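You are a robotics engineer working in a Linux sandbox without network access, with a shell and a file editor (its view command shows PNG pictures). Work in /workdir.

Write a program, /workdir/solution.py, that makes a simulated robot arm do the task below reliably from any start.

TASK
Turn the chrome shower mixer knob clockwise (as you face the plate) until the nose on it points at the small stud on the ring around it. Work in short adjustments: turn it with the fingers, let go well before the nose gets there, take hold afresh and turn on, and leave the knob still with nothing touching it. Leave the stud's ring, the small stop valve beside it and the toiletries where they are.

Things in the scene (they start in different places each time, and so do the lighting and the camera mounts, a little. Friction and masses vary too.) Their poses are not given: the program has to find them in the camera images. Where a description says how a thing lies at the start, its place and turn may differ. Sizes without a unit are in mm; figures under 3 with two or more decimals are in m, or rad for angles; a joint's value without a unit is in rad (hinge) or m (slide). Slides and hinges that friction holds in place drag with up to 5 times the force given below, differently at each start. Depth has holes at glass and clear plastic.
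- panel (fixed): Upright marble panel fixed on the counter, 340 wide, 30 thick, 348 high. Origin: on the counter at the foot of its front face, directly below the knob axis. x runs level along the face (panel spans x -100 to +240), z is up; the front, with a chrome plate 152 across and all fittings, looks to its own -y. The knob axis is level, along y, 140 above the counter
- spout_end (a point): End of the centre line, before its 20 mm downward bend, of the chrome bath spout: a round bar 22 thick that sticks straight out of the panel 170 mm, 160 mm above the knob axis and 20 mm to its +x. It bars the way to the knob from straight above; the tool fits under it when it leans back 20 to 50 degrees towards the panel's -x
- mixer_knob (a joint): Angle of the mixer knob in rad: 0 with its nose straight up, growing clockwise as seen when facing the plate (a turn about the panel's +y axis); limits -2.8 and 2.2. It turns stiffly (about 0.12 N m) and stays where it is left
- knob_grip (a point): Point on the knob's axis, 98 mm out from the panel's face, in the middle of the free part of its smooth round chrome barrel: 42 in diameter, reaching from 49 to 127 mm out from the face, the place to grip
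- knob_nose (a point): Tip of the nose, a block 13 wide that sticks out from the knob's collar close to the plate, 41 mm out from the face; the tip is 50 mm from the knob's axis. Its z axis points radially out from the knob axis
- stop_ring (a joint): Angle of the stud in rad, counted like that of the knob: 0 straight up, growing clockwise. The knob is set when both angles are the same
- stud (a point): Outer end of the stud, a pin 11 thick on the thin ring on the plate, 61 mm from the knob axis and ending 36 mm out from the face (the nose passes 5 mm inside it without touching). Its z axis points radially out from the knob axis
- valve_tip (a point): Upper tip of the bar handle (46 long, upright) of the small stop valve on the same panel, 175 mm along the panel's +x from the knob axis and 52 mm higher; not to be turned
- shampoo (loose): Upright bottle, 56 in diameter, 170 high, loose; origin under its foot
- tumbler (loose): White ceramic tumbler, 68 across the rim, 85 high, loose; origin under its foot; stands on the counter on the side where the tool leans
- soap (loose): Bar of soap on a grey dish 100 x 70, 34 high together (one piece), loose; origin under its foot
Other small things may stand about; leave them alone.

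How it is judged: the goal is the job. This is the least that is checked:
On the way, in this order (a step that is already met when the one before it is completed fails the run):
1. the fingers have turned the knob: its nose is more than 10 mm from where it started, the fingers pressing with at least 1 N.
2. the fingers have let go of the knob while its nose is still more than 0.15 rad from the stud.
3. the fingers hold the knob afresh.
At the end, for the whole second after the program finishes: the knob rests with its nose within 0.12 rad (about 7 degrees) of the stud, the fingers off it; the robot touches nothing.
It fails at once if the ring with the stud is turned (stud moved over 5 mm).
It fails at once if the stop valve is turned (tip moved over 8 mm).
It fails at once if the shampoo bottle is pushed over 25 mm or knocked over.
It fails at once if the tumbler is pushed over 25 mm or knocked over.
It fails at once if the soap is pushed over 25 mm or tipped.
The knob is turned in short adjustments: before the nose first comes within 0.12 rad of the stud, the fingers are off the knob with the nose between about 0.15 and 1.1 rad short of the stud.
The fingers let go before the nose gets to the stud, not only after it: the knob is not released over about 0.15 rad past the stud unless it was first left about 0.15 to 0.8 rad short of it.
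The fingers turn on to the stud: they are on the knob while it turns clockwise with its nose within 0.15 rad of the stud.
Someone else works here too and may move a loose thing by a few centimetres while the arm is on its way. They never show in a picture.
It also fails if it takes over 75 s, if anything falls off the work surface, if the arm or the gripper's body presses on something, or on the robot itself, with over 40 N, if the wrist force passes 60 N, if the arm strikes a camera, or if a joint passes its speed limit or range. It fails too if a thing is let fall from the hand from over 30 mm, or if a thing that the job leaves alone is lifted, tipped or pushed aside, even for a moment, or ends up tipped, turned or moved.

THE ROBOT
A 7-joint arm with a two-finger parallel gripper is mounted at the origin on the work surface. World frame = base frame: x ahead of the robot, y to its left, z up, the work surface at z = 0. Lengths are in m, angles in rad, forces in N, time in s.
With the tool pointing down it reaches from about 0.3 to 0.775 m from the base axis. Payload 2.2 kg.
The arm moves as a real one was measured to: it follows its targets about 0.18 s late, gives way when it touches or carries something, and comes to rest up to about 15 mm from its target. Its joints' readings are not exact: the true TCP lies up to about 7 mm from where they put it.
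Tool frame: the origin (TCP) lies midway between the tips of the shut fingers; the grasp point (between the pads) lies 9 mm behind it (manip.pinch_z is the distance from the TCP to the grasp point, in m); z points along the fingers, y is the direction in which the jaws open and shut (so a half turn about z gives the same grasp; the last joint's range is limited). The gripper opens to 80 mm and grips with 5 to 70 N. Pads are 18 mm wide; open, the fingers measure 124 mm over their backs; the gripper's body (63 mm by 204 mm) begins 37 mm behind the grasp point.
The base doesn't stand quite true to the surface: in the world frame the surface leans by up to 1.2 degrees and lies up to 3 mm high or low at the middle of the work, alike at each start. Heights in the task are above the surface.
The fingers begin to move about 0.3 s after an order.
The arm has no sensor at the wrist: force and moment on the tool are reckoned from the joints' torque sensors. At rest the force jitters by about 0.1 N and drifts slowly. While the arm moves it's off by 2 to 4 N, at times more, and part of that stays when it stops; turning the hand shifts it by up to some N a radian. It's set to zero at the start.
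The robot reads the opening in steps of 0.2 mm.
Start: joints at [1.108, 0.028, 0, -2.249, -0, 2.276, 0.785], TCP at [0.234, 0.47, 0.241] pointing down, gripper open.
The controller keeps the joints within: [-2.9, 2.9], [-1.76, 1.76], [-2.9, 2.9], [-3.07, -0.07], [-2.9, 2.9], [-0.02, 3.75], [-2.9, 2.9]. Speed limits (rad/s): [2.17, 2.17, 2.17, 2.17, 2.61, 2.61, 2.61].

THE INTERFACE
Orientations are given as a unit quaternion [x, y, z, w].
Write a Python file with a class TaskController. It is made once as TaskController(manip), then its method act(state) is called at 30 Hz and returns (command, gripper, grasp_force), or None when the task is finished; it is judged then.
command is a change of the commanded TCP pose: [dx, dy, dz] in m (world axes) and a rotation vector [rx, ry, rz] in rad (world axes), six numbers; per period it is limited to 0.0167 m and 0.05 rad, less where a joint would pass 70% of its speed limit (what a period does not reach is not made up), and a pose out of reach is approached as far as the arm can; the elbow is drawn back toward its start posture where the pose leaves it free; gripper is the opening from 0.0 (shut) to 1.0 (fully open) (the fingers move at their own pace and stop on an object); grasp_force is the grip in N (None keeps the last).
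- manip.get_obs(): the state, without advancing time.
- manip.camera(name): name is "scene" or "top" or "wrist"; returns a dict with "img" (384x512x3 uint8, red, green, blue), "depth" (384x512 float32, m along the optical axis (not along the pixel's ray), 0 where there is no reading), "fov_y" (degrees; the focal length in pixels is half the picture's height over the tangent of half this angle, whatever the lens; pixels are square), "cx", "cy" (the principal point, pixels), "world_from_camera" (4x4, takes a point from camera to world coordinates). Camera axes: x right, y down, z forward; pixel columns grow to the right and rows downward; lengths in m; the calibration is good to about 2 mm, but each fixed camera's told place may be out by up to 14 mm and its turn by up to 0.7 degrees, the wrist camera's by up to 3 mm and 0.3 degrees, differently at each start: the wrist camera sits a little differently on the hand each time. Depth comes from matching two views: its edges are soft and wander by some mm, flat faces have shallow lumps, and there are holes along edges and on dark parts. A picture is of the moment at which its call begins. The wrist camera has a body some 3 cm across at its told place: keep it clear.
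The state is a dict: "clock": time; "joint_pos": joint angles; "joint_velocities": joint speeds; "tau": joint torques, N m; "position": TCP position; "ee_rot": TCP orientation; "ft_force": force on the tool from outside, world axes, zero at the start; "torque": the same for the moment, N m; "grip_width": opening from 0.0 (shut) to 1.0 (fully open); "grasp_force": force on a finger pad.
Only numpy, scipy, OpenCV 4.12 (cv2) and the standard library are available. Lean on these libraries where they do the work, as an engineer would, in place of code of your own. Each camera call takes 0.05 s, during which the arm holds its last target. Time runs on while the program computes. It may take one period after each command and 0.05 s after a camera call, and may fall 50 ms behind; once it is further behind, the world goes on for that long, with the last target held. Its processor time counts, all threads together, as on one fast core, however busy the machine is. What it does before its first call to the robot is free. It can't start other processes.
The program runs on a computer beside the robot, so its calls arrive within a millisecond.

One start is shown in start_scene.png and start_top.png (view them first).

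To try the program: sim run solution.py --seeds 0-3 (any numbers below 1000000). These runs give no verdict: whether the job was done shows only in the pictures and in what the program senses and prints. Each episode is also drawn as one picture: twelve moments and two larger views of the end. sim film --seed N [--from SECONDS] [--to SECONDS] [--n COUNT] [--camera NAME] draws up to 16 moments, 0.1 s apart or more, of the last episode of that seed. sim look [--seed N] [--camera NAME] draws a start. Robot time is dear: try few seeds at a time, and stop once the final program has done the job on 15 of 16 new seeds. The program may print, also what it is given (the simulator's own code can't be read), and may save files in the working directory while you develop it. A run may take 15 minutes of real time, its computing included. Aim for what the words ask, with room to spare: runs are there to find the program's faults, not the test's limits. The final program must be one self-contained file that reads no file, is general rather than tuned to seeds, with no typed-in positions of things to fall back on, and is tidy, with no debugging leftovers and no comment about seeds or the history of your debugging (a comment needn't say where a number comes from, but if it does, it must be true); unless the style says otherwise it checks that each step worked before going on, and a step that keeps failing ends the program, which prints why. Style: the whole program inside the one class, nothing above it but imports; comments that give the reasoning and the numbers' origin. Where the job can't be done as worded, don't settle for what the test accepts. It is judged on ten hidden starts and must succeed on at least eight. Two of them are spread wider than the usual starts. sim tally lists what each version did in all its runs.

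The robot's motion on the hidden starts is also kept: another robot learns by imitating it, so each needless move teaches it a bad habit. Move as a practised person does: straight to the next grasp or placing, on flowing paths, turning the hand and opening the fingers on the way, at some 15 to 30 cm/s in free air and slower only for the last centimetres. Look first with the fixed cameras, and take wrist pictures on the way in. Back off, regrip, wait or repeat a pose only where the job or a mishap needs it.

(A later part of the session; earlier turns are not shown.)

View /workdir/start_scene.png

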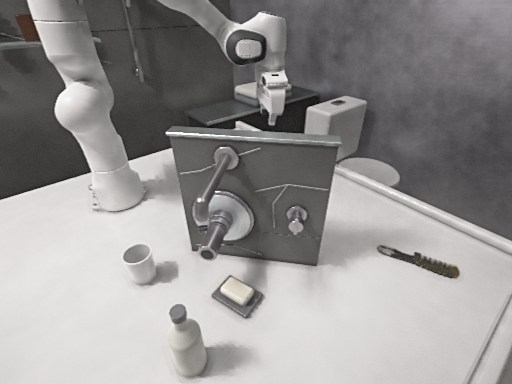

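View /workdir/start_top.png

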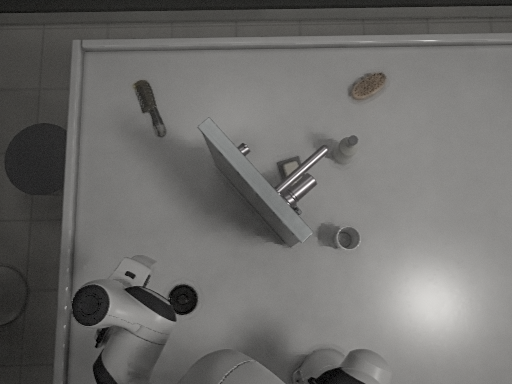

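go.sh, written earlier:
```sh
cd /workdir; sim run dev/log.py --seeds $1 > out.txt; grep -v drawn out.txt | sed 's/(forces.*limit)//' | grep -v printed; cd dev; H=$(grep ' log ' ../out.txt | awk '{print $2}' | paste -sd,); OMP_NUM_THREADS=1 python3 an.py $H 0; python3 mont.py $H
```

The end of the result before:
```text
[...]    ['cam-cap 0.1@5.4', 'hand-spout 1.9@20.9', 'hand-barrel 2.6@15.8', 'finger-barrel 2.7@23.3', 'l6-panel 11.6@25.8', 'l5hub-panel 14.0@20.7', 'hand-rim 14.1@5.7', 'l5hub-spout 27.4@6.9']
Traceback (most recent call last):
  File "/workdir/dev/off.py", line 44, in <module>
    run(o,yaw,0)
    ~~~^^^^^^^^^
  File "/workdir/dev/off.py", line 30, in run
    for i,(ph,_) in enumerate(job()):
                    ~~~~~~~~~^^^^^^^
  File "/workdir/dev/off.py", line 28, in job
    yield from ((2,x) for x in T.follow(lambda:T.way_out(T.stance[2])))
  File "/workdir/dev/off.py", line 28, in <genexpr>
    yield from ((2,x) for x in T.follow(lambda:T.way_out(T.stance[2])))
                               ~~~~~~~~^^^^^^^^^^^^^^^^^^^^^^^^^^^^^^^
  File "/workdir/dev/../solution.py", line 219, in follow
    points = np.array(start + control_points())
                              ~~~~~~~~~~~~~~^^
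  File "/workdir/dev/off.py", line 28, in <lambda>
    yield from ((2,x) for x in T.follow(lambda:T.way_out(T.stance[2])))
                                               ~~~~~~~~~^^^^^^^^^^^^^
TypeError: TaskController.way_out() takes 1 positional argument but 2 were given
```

```bash
cd /workdir && cat solution.py && cat dev/go.sh dev/go2.sh dev/inj.py dev/log.py && sim tally
```

```text
import cv2
import numpy as np
from scipy import ndimage
from scipy.interpolate import BSpline
from scipy.optimize import least_squares
from scipy.spatial.distance import cdist
from scipy.spatial.transform import Rotation


class TaskController:
    """Sets the shower mixer with a few short strokes of the fingers.

    The top camera finds the panel. The hand swings over the panel's near corner and in under
    the spout, while wrist pictures fix the knob's axis, the nose, the stud and the room that the
    toiletries leave. It then grips the barrel, rolls clockwise about the knob's axis, lets go
    and rolls back, as often as the angle needs. A last picture on the way out checks the result.

    The knob frame has the panel's axes (x along the face, y into it, z up) and its origin where
    the knob's axis meets the face. A pose is the grasp point in that frame and three angles: yaw,
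    lean (the hand's back towards -x) and tilt (the hand's back away from the panel). With all
    three zero the hand points down, its jaws across the barrel, its camera on the outer side.
    Methods that move the robot are generators, which yield one command per period.
    """

    DT = 1 / 30
    SPEED = 0.29  # m/s in free air
    UPRIGHT = Rotation.from_matrix([[0, -1, 0], [-1, 0, 0], [0, 0, -1]])  # all three angles zero

    # Sizes from the task's description, in m. "Out" is the distance from the panel's face.
    PANEL_HEIGHT, PANEL_WIDTH, PANEL_THICK, PANEL_MIDDLE = 0.348, 0.340, 0.030, 0.070
    AXIS_HEIGHT, SPOUT_HEIGHT, SHAMPOO_HEIGHT, TUMBLER_HEIGHT = 0.140, 0.300, 0.170, 0.085
    BARREL_RADIUS, NOSE_OUT, NOSE_WIDTH, STUD_CIRCLE = 0.021, 0.041, 0.013, 0.061
    JAW_SPAN, CAMERA_RADIUS = 0.080, 0.015
    NOSE_THICK = 0.011  # measured in wrist depth pictures

    # The grip's depth has a narrow window, found by touch: with the pads about centred on the axis
    # the cable loop on the hand meets the spout, and 11 mm deeper the palm meets the barrel. The
    # spout is the worse, so the grip is past the middle. Holding 11 mm further out than the
    # middle of the barrel's free part helps to keep the arm's wrist off the panel.
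    GRIP_OUT, GRIP_DEPTH, LEAST_DEPTH = 0.109, 0.007, 0.004
    GRIP_FORCE = 60.0  # N: holds the knob's worst drag, 0.6 N m, down to a friction of 0.25

    # Stances, best first: tilt, and the lean at which a stroke starts and by which it should end.
    # They come from a geometric model of arm and hand. Untilted, the arm's wrist would hit the
    # panel, and with less tilt it needs more lean to stay off. But tilt and lean lower the camera
    # towards the shampoo, and lean lowers the hand towards the tumbler. In the last stance both
    # just pass above those things, wherever they stand.
    STANCES = np.radians([[17, 50, 26], [15, 48, 28], [17, 42, 26], [15.5, 42, 27], [14, 42, 29]])
    LOOK_TILT = np.radians(23)  # shows the wrist camera the whole plate

    TOLERANCE = 0.06  # rad between nose and stud: half of what the task allows
    TRIES = 3

    def __init__(self, manip):
        self.manip = manip
        self.pinch = np.array([0, 0, manip.pinch_z])
        self.state = None
        self.elapsed = self.DT          # time since the last period, longer after a picture
        self.pose = None                # where the hand is wanted
        self.target = None              # commanded TCP, as (point, rotation) in the world
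        self.due = None                 # wanted pose after each stage of the arm's lag
        self.error = np.zeros(6)        # how far the hand is off the last of those
        self.trim = np.zeros(6)         # correction for the arm's sag and stiction
        self.holding = False
        self.seen = self.frame = None   # knob frame: last measured, and in use (glides to seen)
        self.choice = 0                 # index of the chosen stance
        self.stance = self.STANCES[0]   # stance in use (glides to the chosen one)
        self.front_speed = self.SPEED   # speed in front of the panel
        self.gaps = []                  # measured angles from the nose on to the stud
        self.job = self.run()

    def act(self, state):
        if self.state is not None:
            self.elapsed = state["clock"] - self.state["clock"]
        self.state = state
        try:
            return next(self.job, None)
        except RuntimeError as reason:
            print("Stopped:", reason)
            return None

    # ------------------------------------------------------------------ the job

    def run(self):
        for _ in range(self.TRIES):
            self.seen = self.frame = self.find_panel()
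            if self.frame is not None:
                break
        else:
            raise RuntimeError("the top camera does not show the panel")
        self.target = self.state["position"], Rotation.from_quat(self.state["ee_rot"])
        self.due = [self.real()] * 4
        self.pose = self.real_pose()
        self.mind_the_wrist()

        # The last picture, close to the barrel, sheds most of the error in the joints' readings.
        over_panel = self.way_over_panel()
        yield from self.follow(lambda: over_panel + self.way_in(), looks=(0.26, 0.19, 0.14, 0.06))
        for attempt in range(self.TRIES):
            if attempt:
                yield from self.follow(lambda: self.way_in()[1:], looks=(0.06,))
            yield from self.turn_by(np.median(self.gaps), least_strokes=1 if attempt else 2)
            way_out = self.way_out()
            yield from self.follow(lambda: way_out)
            self.gaps = []
            yield from self.stand_and_look()
            if abs(self.gaps[-1]) < self.TOLERANCE:
                print(f"Knob set: the nose is {abs(self.gaps[-1]):.3f} rad from the stud.")
                return
        raise RuntimeError(f"the nose is still {abs(self.gaps[-1]):.2f} rad from the stud")

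    def mind_the_wrist(self):
        """Slows the way in, and leans less, if the panel's face runs nearly towards the base.

        The hand then comes in almost in line with the forearm, where the wrist's joints have to
        swing fast and far. The angles are from trials on a kinematic model of the arm.
        """
        origin, turn = self.frame
        slant = np.degrees(turn.as_euler("ZYX")[0] - np.arctan2(origin[1], origin[0]))
        self.front_speed = np.interp(slant, [0, 15], [0.15, self.SPEED])
        if slant < 5:
            self.choice = np.argmin(self.STANCES[:, 1])

    def turn_by(self, gap, least_strokes):
        """Turns the knob clockwise by gap (back if negative) in equal strokes, and lets go."""
        _, start, end = self.STANCES[self.choice]
        strokes = max(least_strokes, int(np.ceil(abs(gap) / (start - end))))
        for left in range(strokes, 0, -1):
            stroke = gap / left
            yield from self.roll(start + min(stroke, 0))
            yield from self.take_hold()
            # The knob turns as far as the hand really does, so the hand's measured lean counts.
            # Only the last stroke has to be exact: the others pass on what they miss.
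            before = self.real_pose()[4]
            goal, slack = before - stroke, 0.02 if left == 1 else 0.07
            yield from self.roll(goal - 0.02 * np.sign(stroke))  # stiction holds it that much short
            if not (yield from self.until(lambda: abs(self.real_pose()[4] - goal) < slack, 2.0)):
                raise RuntimeError("the knob does not turn")
            yield from self.let_go()
            gap -= before - self.real_pose()[4]

    def take_hold(self):
        """Grips the barrel, deep enough for the stroke to pass under the spout."""
        for _ in range(self.TRIES):
            yield from self.until(
                lambda: self.arrived() and abs(self.real_depth() - self.GRIP_DEPTH) < 0.002, 1.5)
            if not self.arrived():
                continue
            self.holding = True
            firm = yield from self.until(lambda: self.state["grasp_force"] > self.GRIP_FORCE / 2, 2)
            if firm and self.on_barrel() and self.real_depth() > self.LEAST_DEPTH:
                # The jaws have centred the hand on the barrel better than the camera can.
                x, _, z, _, lean, _ = self.real_pose()
                jaws = np.array([np.cos(lean), 0, np.sin(lean)])
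                origin, turn = self.seen
                self.seen = origin + turn.apply(jaws * (jaws @ [x, 0, z])), turn
                return
            yield from self.let_go()
        raise RuntimeError("the fingers get no proper hold of the barrel")

    def let_go(self):
        self.holding = False
        if not (yield from self.until(lambda: self.play() > 0.003, 2.0)):
            raise RuntimeError("the fingers do not open")

    def stand_and_look(self):
        """Keeps still and looks until a picture shows both nose and stud."""
        for _ in range(self.TRIES):
            yield from self.until(lambda: False, 0.15)
            self.look()
            if self.gaps:
                return
        raise RuntimeError("the wrist camera does not show the knob's nose and the stud")

    # ------------------------------------------------------------------ paths

    def hand(self, yaw, lean, tilt):
        return Rotation.from_euler("ZYX", [yaw, -lean, tilt]) * self.UPRIGHT

    def at_knob(self, lean, back=0.0, aside=0.0, tilt=None):
        """The gripping pose, drawn back along the fingers and aside, away from the spout."""
        tilt = self.stance[0] if tilt is None else tilt
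        grip = [self.GRIP_DEPTH * np.sin(lean), -self.GRIP_OUT, -self.GRIP_DEPTH * np.cos(lean)]
        return np.r_[grip + self.hand(0, lean, tilt).apply([0, aside, -back]), 0, lean, tilt]

    def way_over_panel(self):
        """Control points from behind the panel, over its corner at (-0.10, 0, 0.21), to its front.

        They keep the fingers some 50 mm off the corner; the way round the panel's end would bring
        the hand too near the robot's base. The hand rises before it comes within 0.2 m of the
        face, and takes up its yaw, tilt and lean as it goes.
        """
        x, y, _, yaw, _, _ = self.pose
        over = np.r_[-0.07, 0.09, 0.30, 0.25 * yaw, np.radians([4, 14])]
        rise = np.r_[x + 0.3 * (over[0] - x), y - 0.3 * max(0, y - 0.2), 0.22, 0.75 * yaw, 0, 0]
        front = np.r_[-0.15, -0.16, 0.27, 0, np.radians(24), self.LOOK_TILT]
        return [rise, over, front]

    def way_in(self):
        """Control points along the fingers to the grip, a little aside until past the spout."""
        lean = self.stance[1]
        return [self.at_knob(lean, 0.17, 0.025, self.LOOK_TILT), self.at_knob(lean, 0.06, 0.018),
                self.at_knob(lean)]

    def way_out(self):
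        """Control points that roll the hand from under the spout, then draw it back to look."""
        lean = self.stance[1]
        return [self.at_knob((self.pose[4] + lean) / 2, 0, 0.006), self.at_knob(lean),
                self.at_knob(lean, 0.06, 0.016), self.at_knob(lean, 0.12, 0.02, self.LOOK_TILT)]

    # ------------------------------------------------------------------ motion

    def follow(self, control_points, looks=()):
        """Runs along a B-spline, taking a wrist picture at each of the distances to go in looks.

        The control points are asked for anew at each step, so a change of stance bends the path.
        """
        start = [self.pose]
        points = np.array(start + control_points())
        degree = min(3, len(points) - 1)
        knots = np.pad(np.linspace(0, 1, len(points) - degree + 1), degree, "edge")
        weights = BSpline(knots, np.eye(len(points)), degree)
        shares = np.linspace(0, 1, 200)
        # Turning counts as the travel of a point 0.2 m up the hand, about where the wrist is.
        steps = np.diff(weights(shares) @ points, axis=0) * np.repeat([1, 0.2], 3)
        along = np.r_[0, np.cumsum(np.linalg.norm(steps, axis=1))]
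        looks, left, speed = list(looks), along[-1], 0.0
        while left > 0:
            # Speed up at 0.6 m/s^2; go slower close to the knob's axis and to the path's end.
            top_speed = np.interp(np.hypot(self.pose[0], self.pose[2]), [0, 0.10, 0.24, 0.30],
                                  [0.09, self.front_speed, self.front_speed, self.SPEED])
            speed = min(speed + 0.6 * self.DT, top_speed, 0.04 + 2.0 * left)
            left = max(left - speed * self.DT, 0)
            share = np.interp(along[-1] - left, along, shares)
            self.pose = weights(share) @ (start + control_points())
            yield self.step(correct=speed < 0.2)
            if looks and left < looks[0]:
                looks.pop(0)
                self.look()
                # The fixed camera alone is too coarse to go in under the spout by.
                if left < 0.15 and not self.gaps:
                    speed = 0.0
                    yield from self.stand_and_look()

    def roll(self, lean):
        """Rolls the hand about the knob's axis to a lean, easing in and out, at about 0.4 rad/s."""
        start = self.pose[4]
        if abs(lean - start) < 0.02:
            return
        count = round((0.2 + abs(lean - start) / 0.5) / self.DT)
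        for share in np.arange(1, count + 1) / count:
            # An open hand strays some mm as its joints reverse, so it bows away from the spout.
            aside = 0 if self.holding else 0.005 * np.sin(np.pi * share ** 0.7)
            eased = share ** 2 * (3 - 2 * share)
            self.pose = self.at_knob(start + (lean - start) * eased, 0, aside)
            yield self.step()

    def until(self, condition, seconds):
        """Keeps the pose until the condition holds or the time is up; tells whether it holds."""
        for _ in range(round(seconds / self.DT)):
            if condition():
                break
            yield self.step()
        return condition()

    def step(self, correct=True):
        """The command that takes the hand to self.pose."""
        if np.linalg.norm(self.state["ft_force"]) > 45:  # the reading strays up to 20 N by itself
            raise RuntimeError("the hand is pressing on something")
        self.frame = self.blend(self.frame, self.seen, 0.2)
        self.stance = self.stance + 0.15 * (self.STANCES[self.choice] - self.stance)
        origin, turn = self.frame
        point, hand = origin + turn.apply(self.pose[:3]), turn * self.hand(*self.pose[3:])

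        # The arm was measured to trail a moving target by 0.24 s; a chain of short lags models
        # that. What it is off beyond this goes to a PI correction (higher gains ring), at low
        # speed only. While the fingers are on the barrel, only the turn about it is free.
        share, due = self.elapsed / (0.24 / len(self.due) + self.elapsed), (point, hand)
        for stage, lagging in enumerate(self.due):
            due = self.due[stage] = self.blend(lagging, due, share)
        before, self.error = self.error, self.difference(due, self.real())
< truncated lines 282-283 >
...   if self.on_barrel():
            axis = turn.apply([0, 1, 0])
            change = np.r_[0, 0, 0, axis * (axis @ change[3:])]
        if correct:
            limit = np.repeat([0.04, 0.15], 3)
            self.trim = np.clip(self.trim + change, -limit, limit)

        hand = Rotation.from_rotvec(self.trim[3:]) * hand
        previous, self.target = self.target, (point + self.trim[:3] + hand.apply(self.pinch), hand)
        return self.difference(self.target, previous), float(not self.holding), self.GRIP_FORCE

    @staticmethod
    def blend(a, b, share):
        return a[0] + share * (b[0] - a[0]), (b[1] * a[1].inv()) ** share * a[1]

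    @staticmethod
    def difference(a, b):
        return np.r_[a[0] - b[0], (a[1] * b[1].inv()).as_rotvec()]

    # ------------------------------------------------------------------ feeling

    def real(self):
        """Measured grasp point and hand rotation in the world."""
        hand = Rotation.from_quat(self.state["ee_rot"])
        return self.state["position"] - hand.apply(self.pinch), hand

    def real_pose(self):
        (origin, turn), (point, hand) = self.seen, self.real()
        angles = (turn.inv() * hand * self.UPRIGHT.inv()).as_euler("ZYX") * [1, -1, 1]
        return np.r_[turn.inv().apply(point - origin), angles]

    def real_depth(self):
        """How far the grasp point has gone past the knob's axis."""
        x, _, z, _, lean, _ = self.real_pose()
        return x * np.sin(lean) - z * np.cos(lean)

    def arrived(self):
        return np.linalg.norm(self.real_pose()[:3] - self.pose[:3]) < 0.008

    def play(self):
        """How much wider than the barrel the jaws stand."""
        return self.state["grip_width"] * self.JAW_SPAN - 2 * self.BARREL_RADIUS

    def on_barrel(self):
        return -0.005 < self.play() < 0.003  # squeezed, the jaws read 1 to 2 mm less than it

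    # ------------------------------------------------------------------ seeing

    @staticmethod
    def cloud(shot):
        """World points of the pixels that have a depth, and those pixels' indices."""
        pixels = rows, columns = np.nonzero(shot["depth"] > 0)
        focal = shot["depth"].shape[0] / 2 / np.tan(np.radians(shot["fov_y"]) / 2)
        rays = np.c_[columns - shot["cx"], rows - shot["cy"], np.full(len(rows), focal)] / focal
        camera = shot["world_from_camera"]
        return (rays * shot["depth"][pixels][:, None]) @ camera[:3, :3].T + camera[:3, 3], pixels

    @staticmethod
    def within(frame, points):
        return (points - frame[0]) @ frame[1].as_matrix()

    def find_panel(self):
        """The knob frame, to about 25 mm, from the panel's top edge in the top camera; or None."""
        shot = self.manip.camera("top")
        points, pixels = self.cloud(shot)
        high = abs(points[:, 2] - self.PANEL_HEIGHT) < 0.025
        mask = np.zeros(shot["depth"].shape, bool)
        mask[pixels] = high
        labels = ndimage.label(ndimage.binary_dilation(mask))[0][pixels] * high
        for label in np.flatnonzero(np.bincount(labels)[1:] > 300) + 1:
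            top = points[labels == label]
            top = top[top[:, 2] > np.percentile(top[:, 2], 70) - 0.012, :2]  # sheds the spout
            centre, size, _ = cv2.minAreaRect(top.astype(np.float32))
            if abs(max(size) - self.PANEL_WIDTH) > 0.04 or min(size) > 0.07:
                continue
            x = np.linalg.eigh(np.cov(top.T))[1][:, 1]
            axes = np.array([x, [-x[1], x[0]]])
            # The spout tells front from back: it is on the -y side, 50 mm to -x of the middle.
            level = (points[abs(points[:, 2] - self.SPOUT_HEIGHT) < 0.03, :2] - centre) @ axes.T
            sign = max((1, -1), key=lambda s: np.sum(
                np.all(abs(s * level - [-0.05, -0.11]) < [0.03, 0.06], axis=1)))
            x, y = sign * axes
            origin = centre - self.PANEL_MIDDLE * x - self.PANEL_THICK / 2 * y
            return np.r_[origin, self.AXIS_HEIGHT], Rotation.from_euler("z", np.arctan2(x[1], x[0]))
        return None

    def look(self):
        """Takes a wrist picture and updates frame, gaps and stance as far as it shows them."""
        state, shot = self.manip.get_obs(), self.manip.camera("wrist")
        tool = state["position"], Rotation.from_quat(state["ee_rot"])
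        points = self.past_fingers(self.cloud(shot)[0], tool)
        points = points[np.linalg.norm(points - self.seen[0], axis=1) < 0.27]
        frame = self.fit_knob(points[::3])
        if frame is None:
            return
        self.seen = frame
        points = self.within(frame, points)
        gap = self.nose_to_stud(points)
        if gap is not None:
            self.gaps.append(gap)
        self.choose_stance(points, self.within(tool, shot["world_from_camera"][:3, 3]))

    def past_fingers(self, points, tool):
        """The points beyond the open fingers, corrected for the camera's seat on the hand.

        The camera may sit 3 mm off, too much for the grip's depth. The pads' rear faces, as far
        behind the grasp point as the tips are ahead of it, show the error along the fingers.
        """
        x, y, z = self.within(tool, points).T
        rear = z + 2 * self.manip.pinch_z
        on_pad = (abs(x) < 0.004) & (abs(abs(y) - 0.046) < 0.003) & (abs(rear) < 0.005)
        pads = [rear[on_pad & (y > 0)], rear[on_pad & (y < 0)]]
        error = np.mean([np.median(pad) for pad in pads]) if min(map(len, pads)) > 30 else 0.0
        return points[(z > 0.006) | (abs(y) < 0.03)] - tool[1].apply([0, 0, error])

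    def fit_knob(self, points):
        """The knob frame from a plane through the face and a circle through the barrel; or None."""
        origin, turn = self.seen
        for reach in (0.04, 0.012, 0.004):  # from the top camera's error down to the depth's noise
            x, y, z = self.within((origin, turn), points).T
            # Bare marble: outside the plate, short of the panel's end, the counter and the spout.
            face = (abs(y) < reach) & (np.hypot(x, z) > 0.08 + reach)
            face &= (x > -0.07) & (abs(z) < 0.11)
            if face.sum() < 200:
                return None
            slope_x, slope_z, shift = np.linalg.lstsq(np.c_[x, z, x ** 0][face], y[face])[0]
            origin = origin + turn.apply([0, shift, 0])
            turn = turn * Rotation.from_rotvec([-slope_z, 0, slope_x])

            x, y, z = self.within((origin, turn), points).T
            free = (-y > 0.06) & (-y < 0.118)  # clear of the collar and of the barrel's end
            barrel = np.c_[x, z][free & (np.hypot(x, z) < self.BARREL_RADIUS + reach)]
            if len(barrel) < 100:
                return None
            # The points cover the near side only: starting behind them avoids the mirrored fit.
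            behind = 0.8 * np.array([np.sin(self.pose[4]), -np.cos(self.pose[4])])
            fit = least_squares(lambda centre: np.hypot(*(barrel - centre).T) - self.BARREL_RADIUS,
                                np.median(barrel, axis=0) + self.BARREL_RADIUS * behind,
                                loss="soft_l1", f_scale=0.001, x_scale=0.01, max_nfev=12)
            origin = origin + turn.apply([fit.x[0], 0, fit.x[1]])
        return (origin, turn) if np.median(abs(fit.fun)) < 0.0015 else None

    def nose_to_stud(self, points):
        """The clockwise angle from nose to stud, from points in the knob frame; or None."""
        x, y, z = points.T
        out, radius, angle = -y, np.hypot(x, z), np.arctan2(x, z)
        # The stud's outer end, and the nose between the collar and its tip.
        stud = angle[(abs(radius - self.STUD_CIRCLE) < 0.007) & (out > 0.027) & (out < 0.042)]
        nose = (radius > 0.032) & (radius < 0.047) & (out > 0.037) & (out < 0.049)
        if len(stud) < 40 or nose.sum() < 60:
            return None
        # Each must be one compact cluster; the parts span 0.18 rad and 0.33 rad.
        on_stud = abs(stud - np.median(stud)) < 0.15
        out, radius, angle = out[nose], radius[nose], angle[nose]
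        if on_stud.mean() < 0.7 or np.mean(abs(angle - np.median(angle)) < 0.3) < 0.7:
            return None

        # The nose's points crowd on the flank that faces the camera, so their mean would be
        # biased. Its rectangular section is fitted to them instead.
        def off_section(nose_angle):
            excess = np.c_[abs(radius * np.sin(angle - nose_angle)) - self.NOSE_WIDTH / 2,
                           abs(out - self.NOSE_OUT) - self.NOSE_THICK / 2]
            return np.linalg.norm(np.maximum(excess, 0), axis=1) + np.minimum(excess.max(axis=1), 0)

        fit = least_squares(off_section, np.median(angle), loss="cauchy", f_scale=0.001,
                            x_scale=0.05, max_nfev=15)
        return stud[on_stud].mean() - fit.x[0]

    def choose_stance(self, points, camera):
        """Moves down the list of stances until one clears the toiletries where they now stand."""
        x, y, z = points.T
        height = z + self.AXIS_HEIGHT
        # Tops are taken from a band just under their known height, as the depth's edges are soft.
        cap = points[(-y > 0.16) & (abs(height - self.SHAMPOO_HEIGHT + 0.005) < 0.012)]
        cap[:, 2] = self.SHAMPOO_HEIGHT - self.AXIS_HEIGHT
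        rim = abs(height - self.TUMBLER_HEIGHT + 0.003) < 0.012
        # Leaning more than in the last stance, the hand's lower end dips to rim height about here.
        rim &= (x > -0.118) & (x < -0.05) & (-y > 0.08) & (-y < 0.17)
        stray = 15  # so many points count for nothing
        while self.choice < len(self.STANCES) - 1:
            tilt, start, end = self.STANCES[self.choice]
            poses = [self.at_knob(lean, tilt=tilt) for lean in np.linspace(start, end, 5)]
            track = [pose[:3] + self.hand(*pose[3:]).apply(camera + self.pinch) for pose in poses]
            near_cap = np.sum(cdist(cap, track).min(axis=1) < self.CAMERA_RADIUS + 0.008) > stray
            near_rim = rim.sum() > stray and start > self.STANCES[-1, 1]
            if not (near_cap or near_rim):
                break
            self.choice += 1
cd /workdir; sim run dev/log.py --seeds $1 > out.txt; grep -v drawn out.txt | sed 's/(forces.*limit)//' | grep -v printed; cd dev; H=$(grep ' log ' ../out.txt | awk '{print $2}' | paste -sd,); OMP_NUM_THREADS=1 python3 an.py $H 0; python3 mont.py $H
cd /workdir; sim run dev/inj.py --seeds $1 > out.txt; grep -v drawn out.txt | sed 's/(forces.*limit)//' | grep -v printed; cd dev; H=$(grep ' log ' ../out.txt | awk '{print $2}' | paste -sd,); OMP_NUM_THREADS=1 python3 an.py $H 0; python3 mont.py $H
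import importlib.util, pickle, time, numpy as np
spec=importlib.util.spec_from_file_location('sol','/workdir/solution.py');sol=importlib.util.module_from_spec(spec);spec.loader.exec_module(sol)
class Spy:
    def __init__(s,m): s.m=m;s.pinch_z=m.pinch_z;s.f=None;s.obs=None
    def put(s,x): pickle.dump(x,s.f);s.f.flush()
    def camera(s,n):
        c=s.m.camera(n)
        if s.f is None:
            h='%05d'%(abs(c['world_from_camera'][0,3])*1e7%1e5);s.f=open(f'/workdir/data/r{h}.pkl','wb');print('log',h)
        s.put((n,s.t,c,s.obs));return c
    def get_obs(s): s.obs=s.m.get_obs();return s.obs
class TaskController(sol.TaskController):
    def __init__(s,m):
        super().__init__(Spy(m))
    def look(s):
        n=len(s.gaps);r=super().look();print('look %.2f'%s.state['clock'],r,np.round(s.gaps[n:],3),s.choice,(s.seen[0]*1e3).round(1));return r
    def find_panel(s):
        f=super().find_panel();s.manip.camera('scene');return f
    def act(s,st):
        s.manip.t=st['clock'];r=super().act(st)
        if getattr(s,'pose',None) is not None:
            s.manip.put(dict(st=st,pose=s.pose.copy(),o=s.seen[0],R=s.seen[1].as_matrix(),trim=s.trim.copy(),hold=s.holding,op=0,cmd=None if r is None else r[0]))
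        if r is None: s.manip.camera('scene')
        return r
    def turn_by(s,gap,least_strokes):
        if least_strokes==2: gap+=0.13 if s.frame[0][0]>.5 else -0.13
        yield from super().turn_by(gap,least_strokes)
import importlib.util, pickle, time, numpy as np
spec=importlib.util.spec_from_file_location('sol','/workdir/solution.py');sol=importlib.util.module_from_spec(spec);spec.loader.exec_module(sol)
class Spy:
    def __init__(s,m): s.m=m;s.pinch_z=m.pinch_z;s.f=None;s.obs=None
    def put(s,x): pickle.dump(x,s.f);s.f.flush()
    def camera(s,n):
        c=s.m.camera(n)
        if s.f is None:
            h='%05d'%(abs(c['world_from_camera'][0,3])*1e7%1e5);s.f=open(f'/workdir/data/r{h}.pkl','wb');print('log',h)
        s.put((n,s.t,c,s.obs));return c
    def get_obs(s): s.obs=s.m.get_obs();return s.obs
class TaskController(sol.TaskController):
    def __init__(s,m):
        super().__init__(Spy(m))
    def look(s):
        n=len(s.gaps);r=super().look();print('look %.2f'%s.state['clock'],r,np.round(s.gaps[n:],3),s.choice,(s.seen[0]*1e3).round(1));return r
    def find_panel(s):
        f=super().find_panel();s.manip.camera('scene');return f
    def act(s,st):
        s.manip.t=st['clock'];r=super().act(st)
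        if getattr(s,'pose',None) is not None:
            s.manip.put(dict(st=st,pose=s.pose.copy(),o=s.seen[0],R=s.seen[1].as_matrix(),trim=s.trim.copy(),hold=s.holding,op=0,cmd=None if r is None else r[0]))
        if r is None: s.manip.camera('scene')
        return r
versions 1-1: 2 runs
version 2, dev/dump.py: 12 runs, on seeds 0-11; peak wrist force 0 N, highest fall 0 mm, largest shift of a thing to be left alone 0 mm
version 3, dev/e1.py: 4 runs, on seeds 0-3; peak wrist force 1 N, highest fall 0 mm, largest shift of a thing to be left alone 0 mm
version 4, dev/log.py: 1 runs, on seeds 0; peak wrist force 14 N, highest fall 0 mm, largest shift of a thing to be left alone 0 mm
version 5, dev/log.py: 1 runs, on seeds 0; peak wrist force 14 N, highest fall 0 mm, largest shift of a thing to be left alone 0 mm
version 6, dev/e2.py: 1 runs, on seeds 3; peak wrist force 1 N, highest fall 0 mm, largest shift of a thing to be left alone 0 mm
version 7, dev/e2.py: 1 runs, on seeds 3; peak wrist force 1 N, highest fall 0 mm, largest shift of a thing to be left alone 0 mm
version 8, dev/e3.py: 1 runs, on seeds 0; peak wrist force 1 N, highest fall 0 mm, largest shift of a thing to be left alone 0 mm
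version 9, dev/log.py: 1 runs, on seeds 0; peak wrist force 9 N, highest fall 0 mm, largest shift of a thing to be left alone 0 mm
version 10, dev/logg.py: 2 runs, on seeds 0-1; peak wrist force 10 N, highest fall 0 mm, largest shift of a thing to be left alone 0 mm
version 11, dev/e4.py: 2 runs, on seeds 1-2; peak wrist force 15 N, highest fall 0 mm, largest shift of a thing to be left alone 0 mm
version 12, dev/log.py: 9 runs, on seeds 3-8; peak wrist force 10 N, highest fall 0 mm, largest shift of a thing to be left alone 0 mm
version 13, dev/inj.py: 2 runs, on seeds 9,11; peak wrist force 10 N, highest fall 0 mm, largest shift of a thing to be left alone 0 mm
The program as it stands hasn't run.
```

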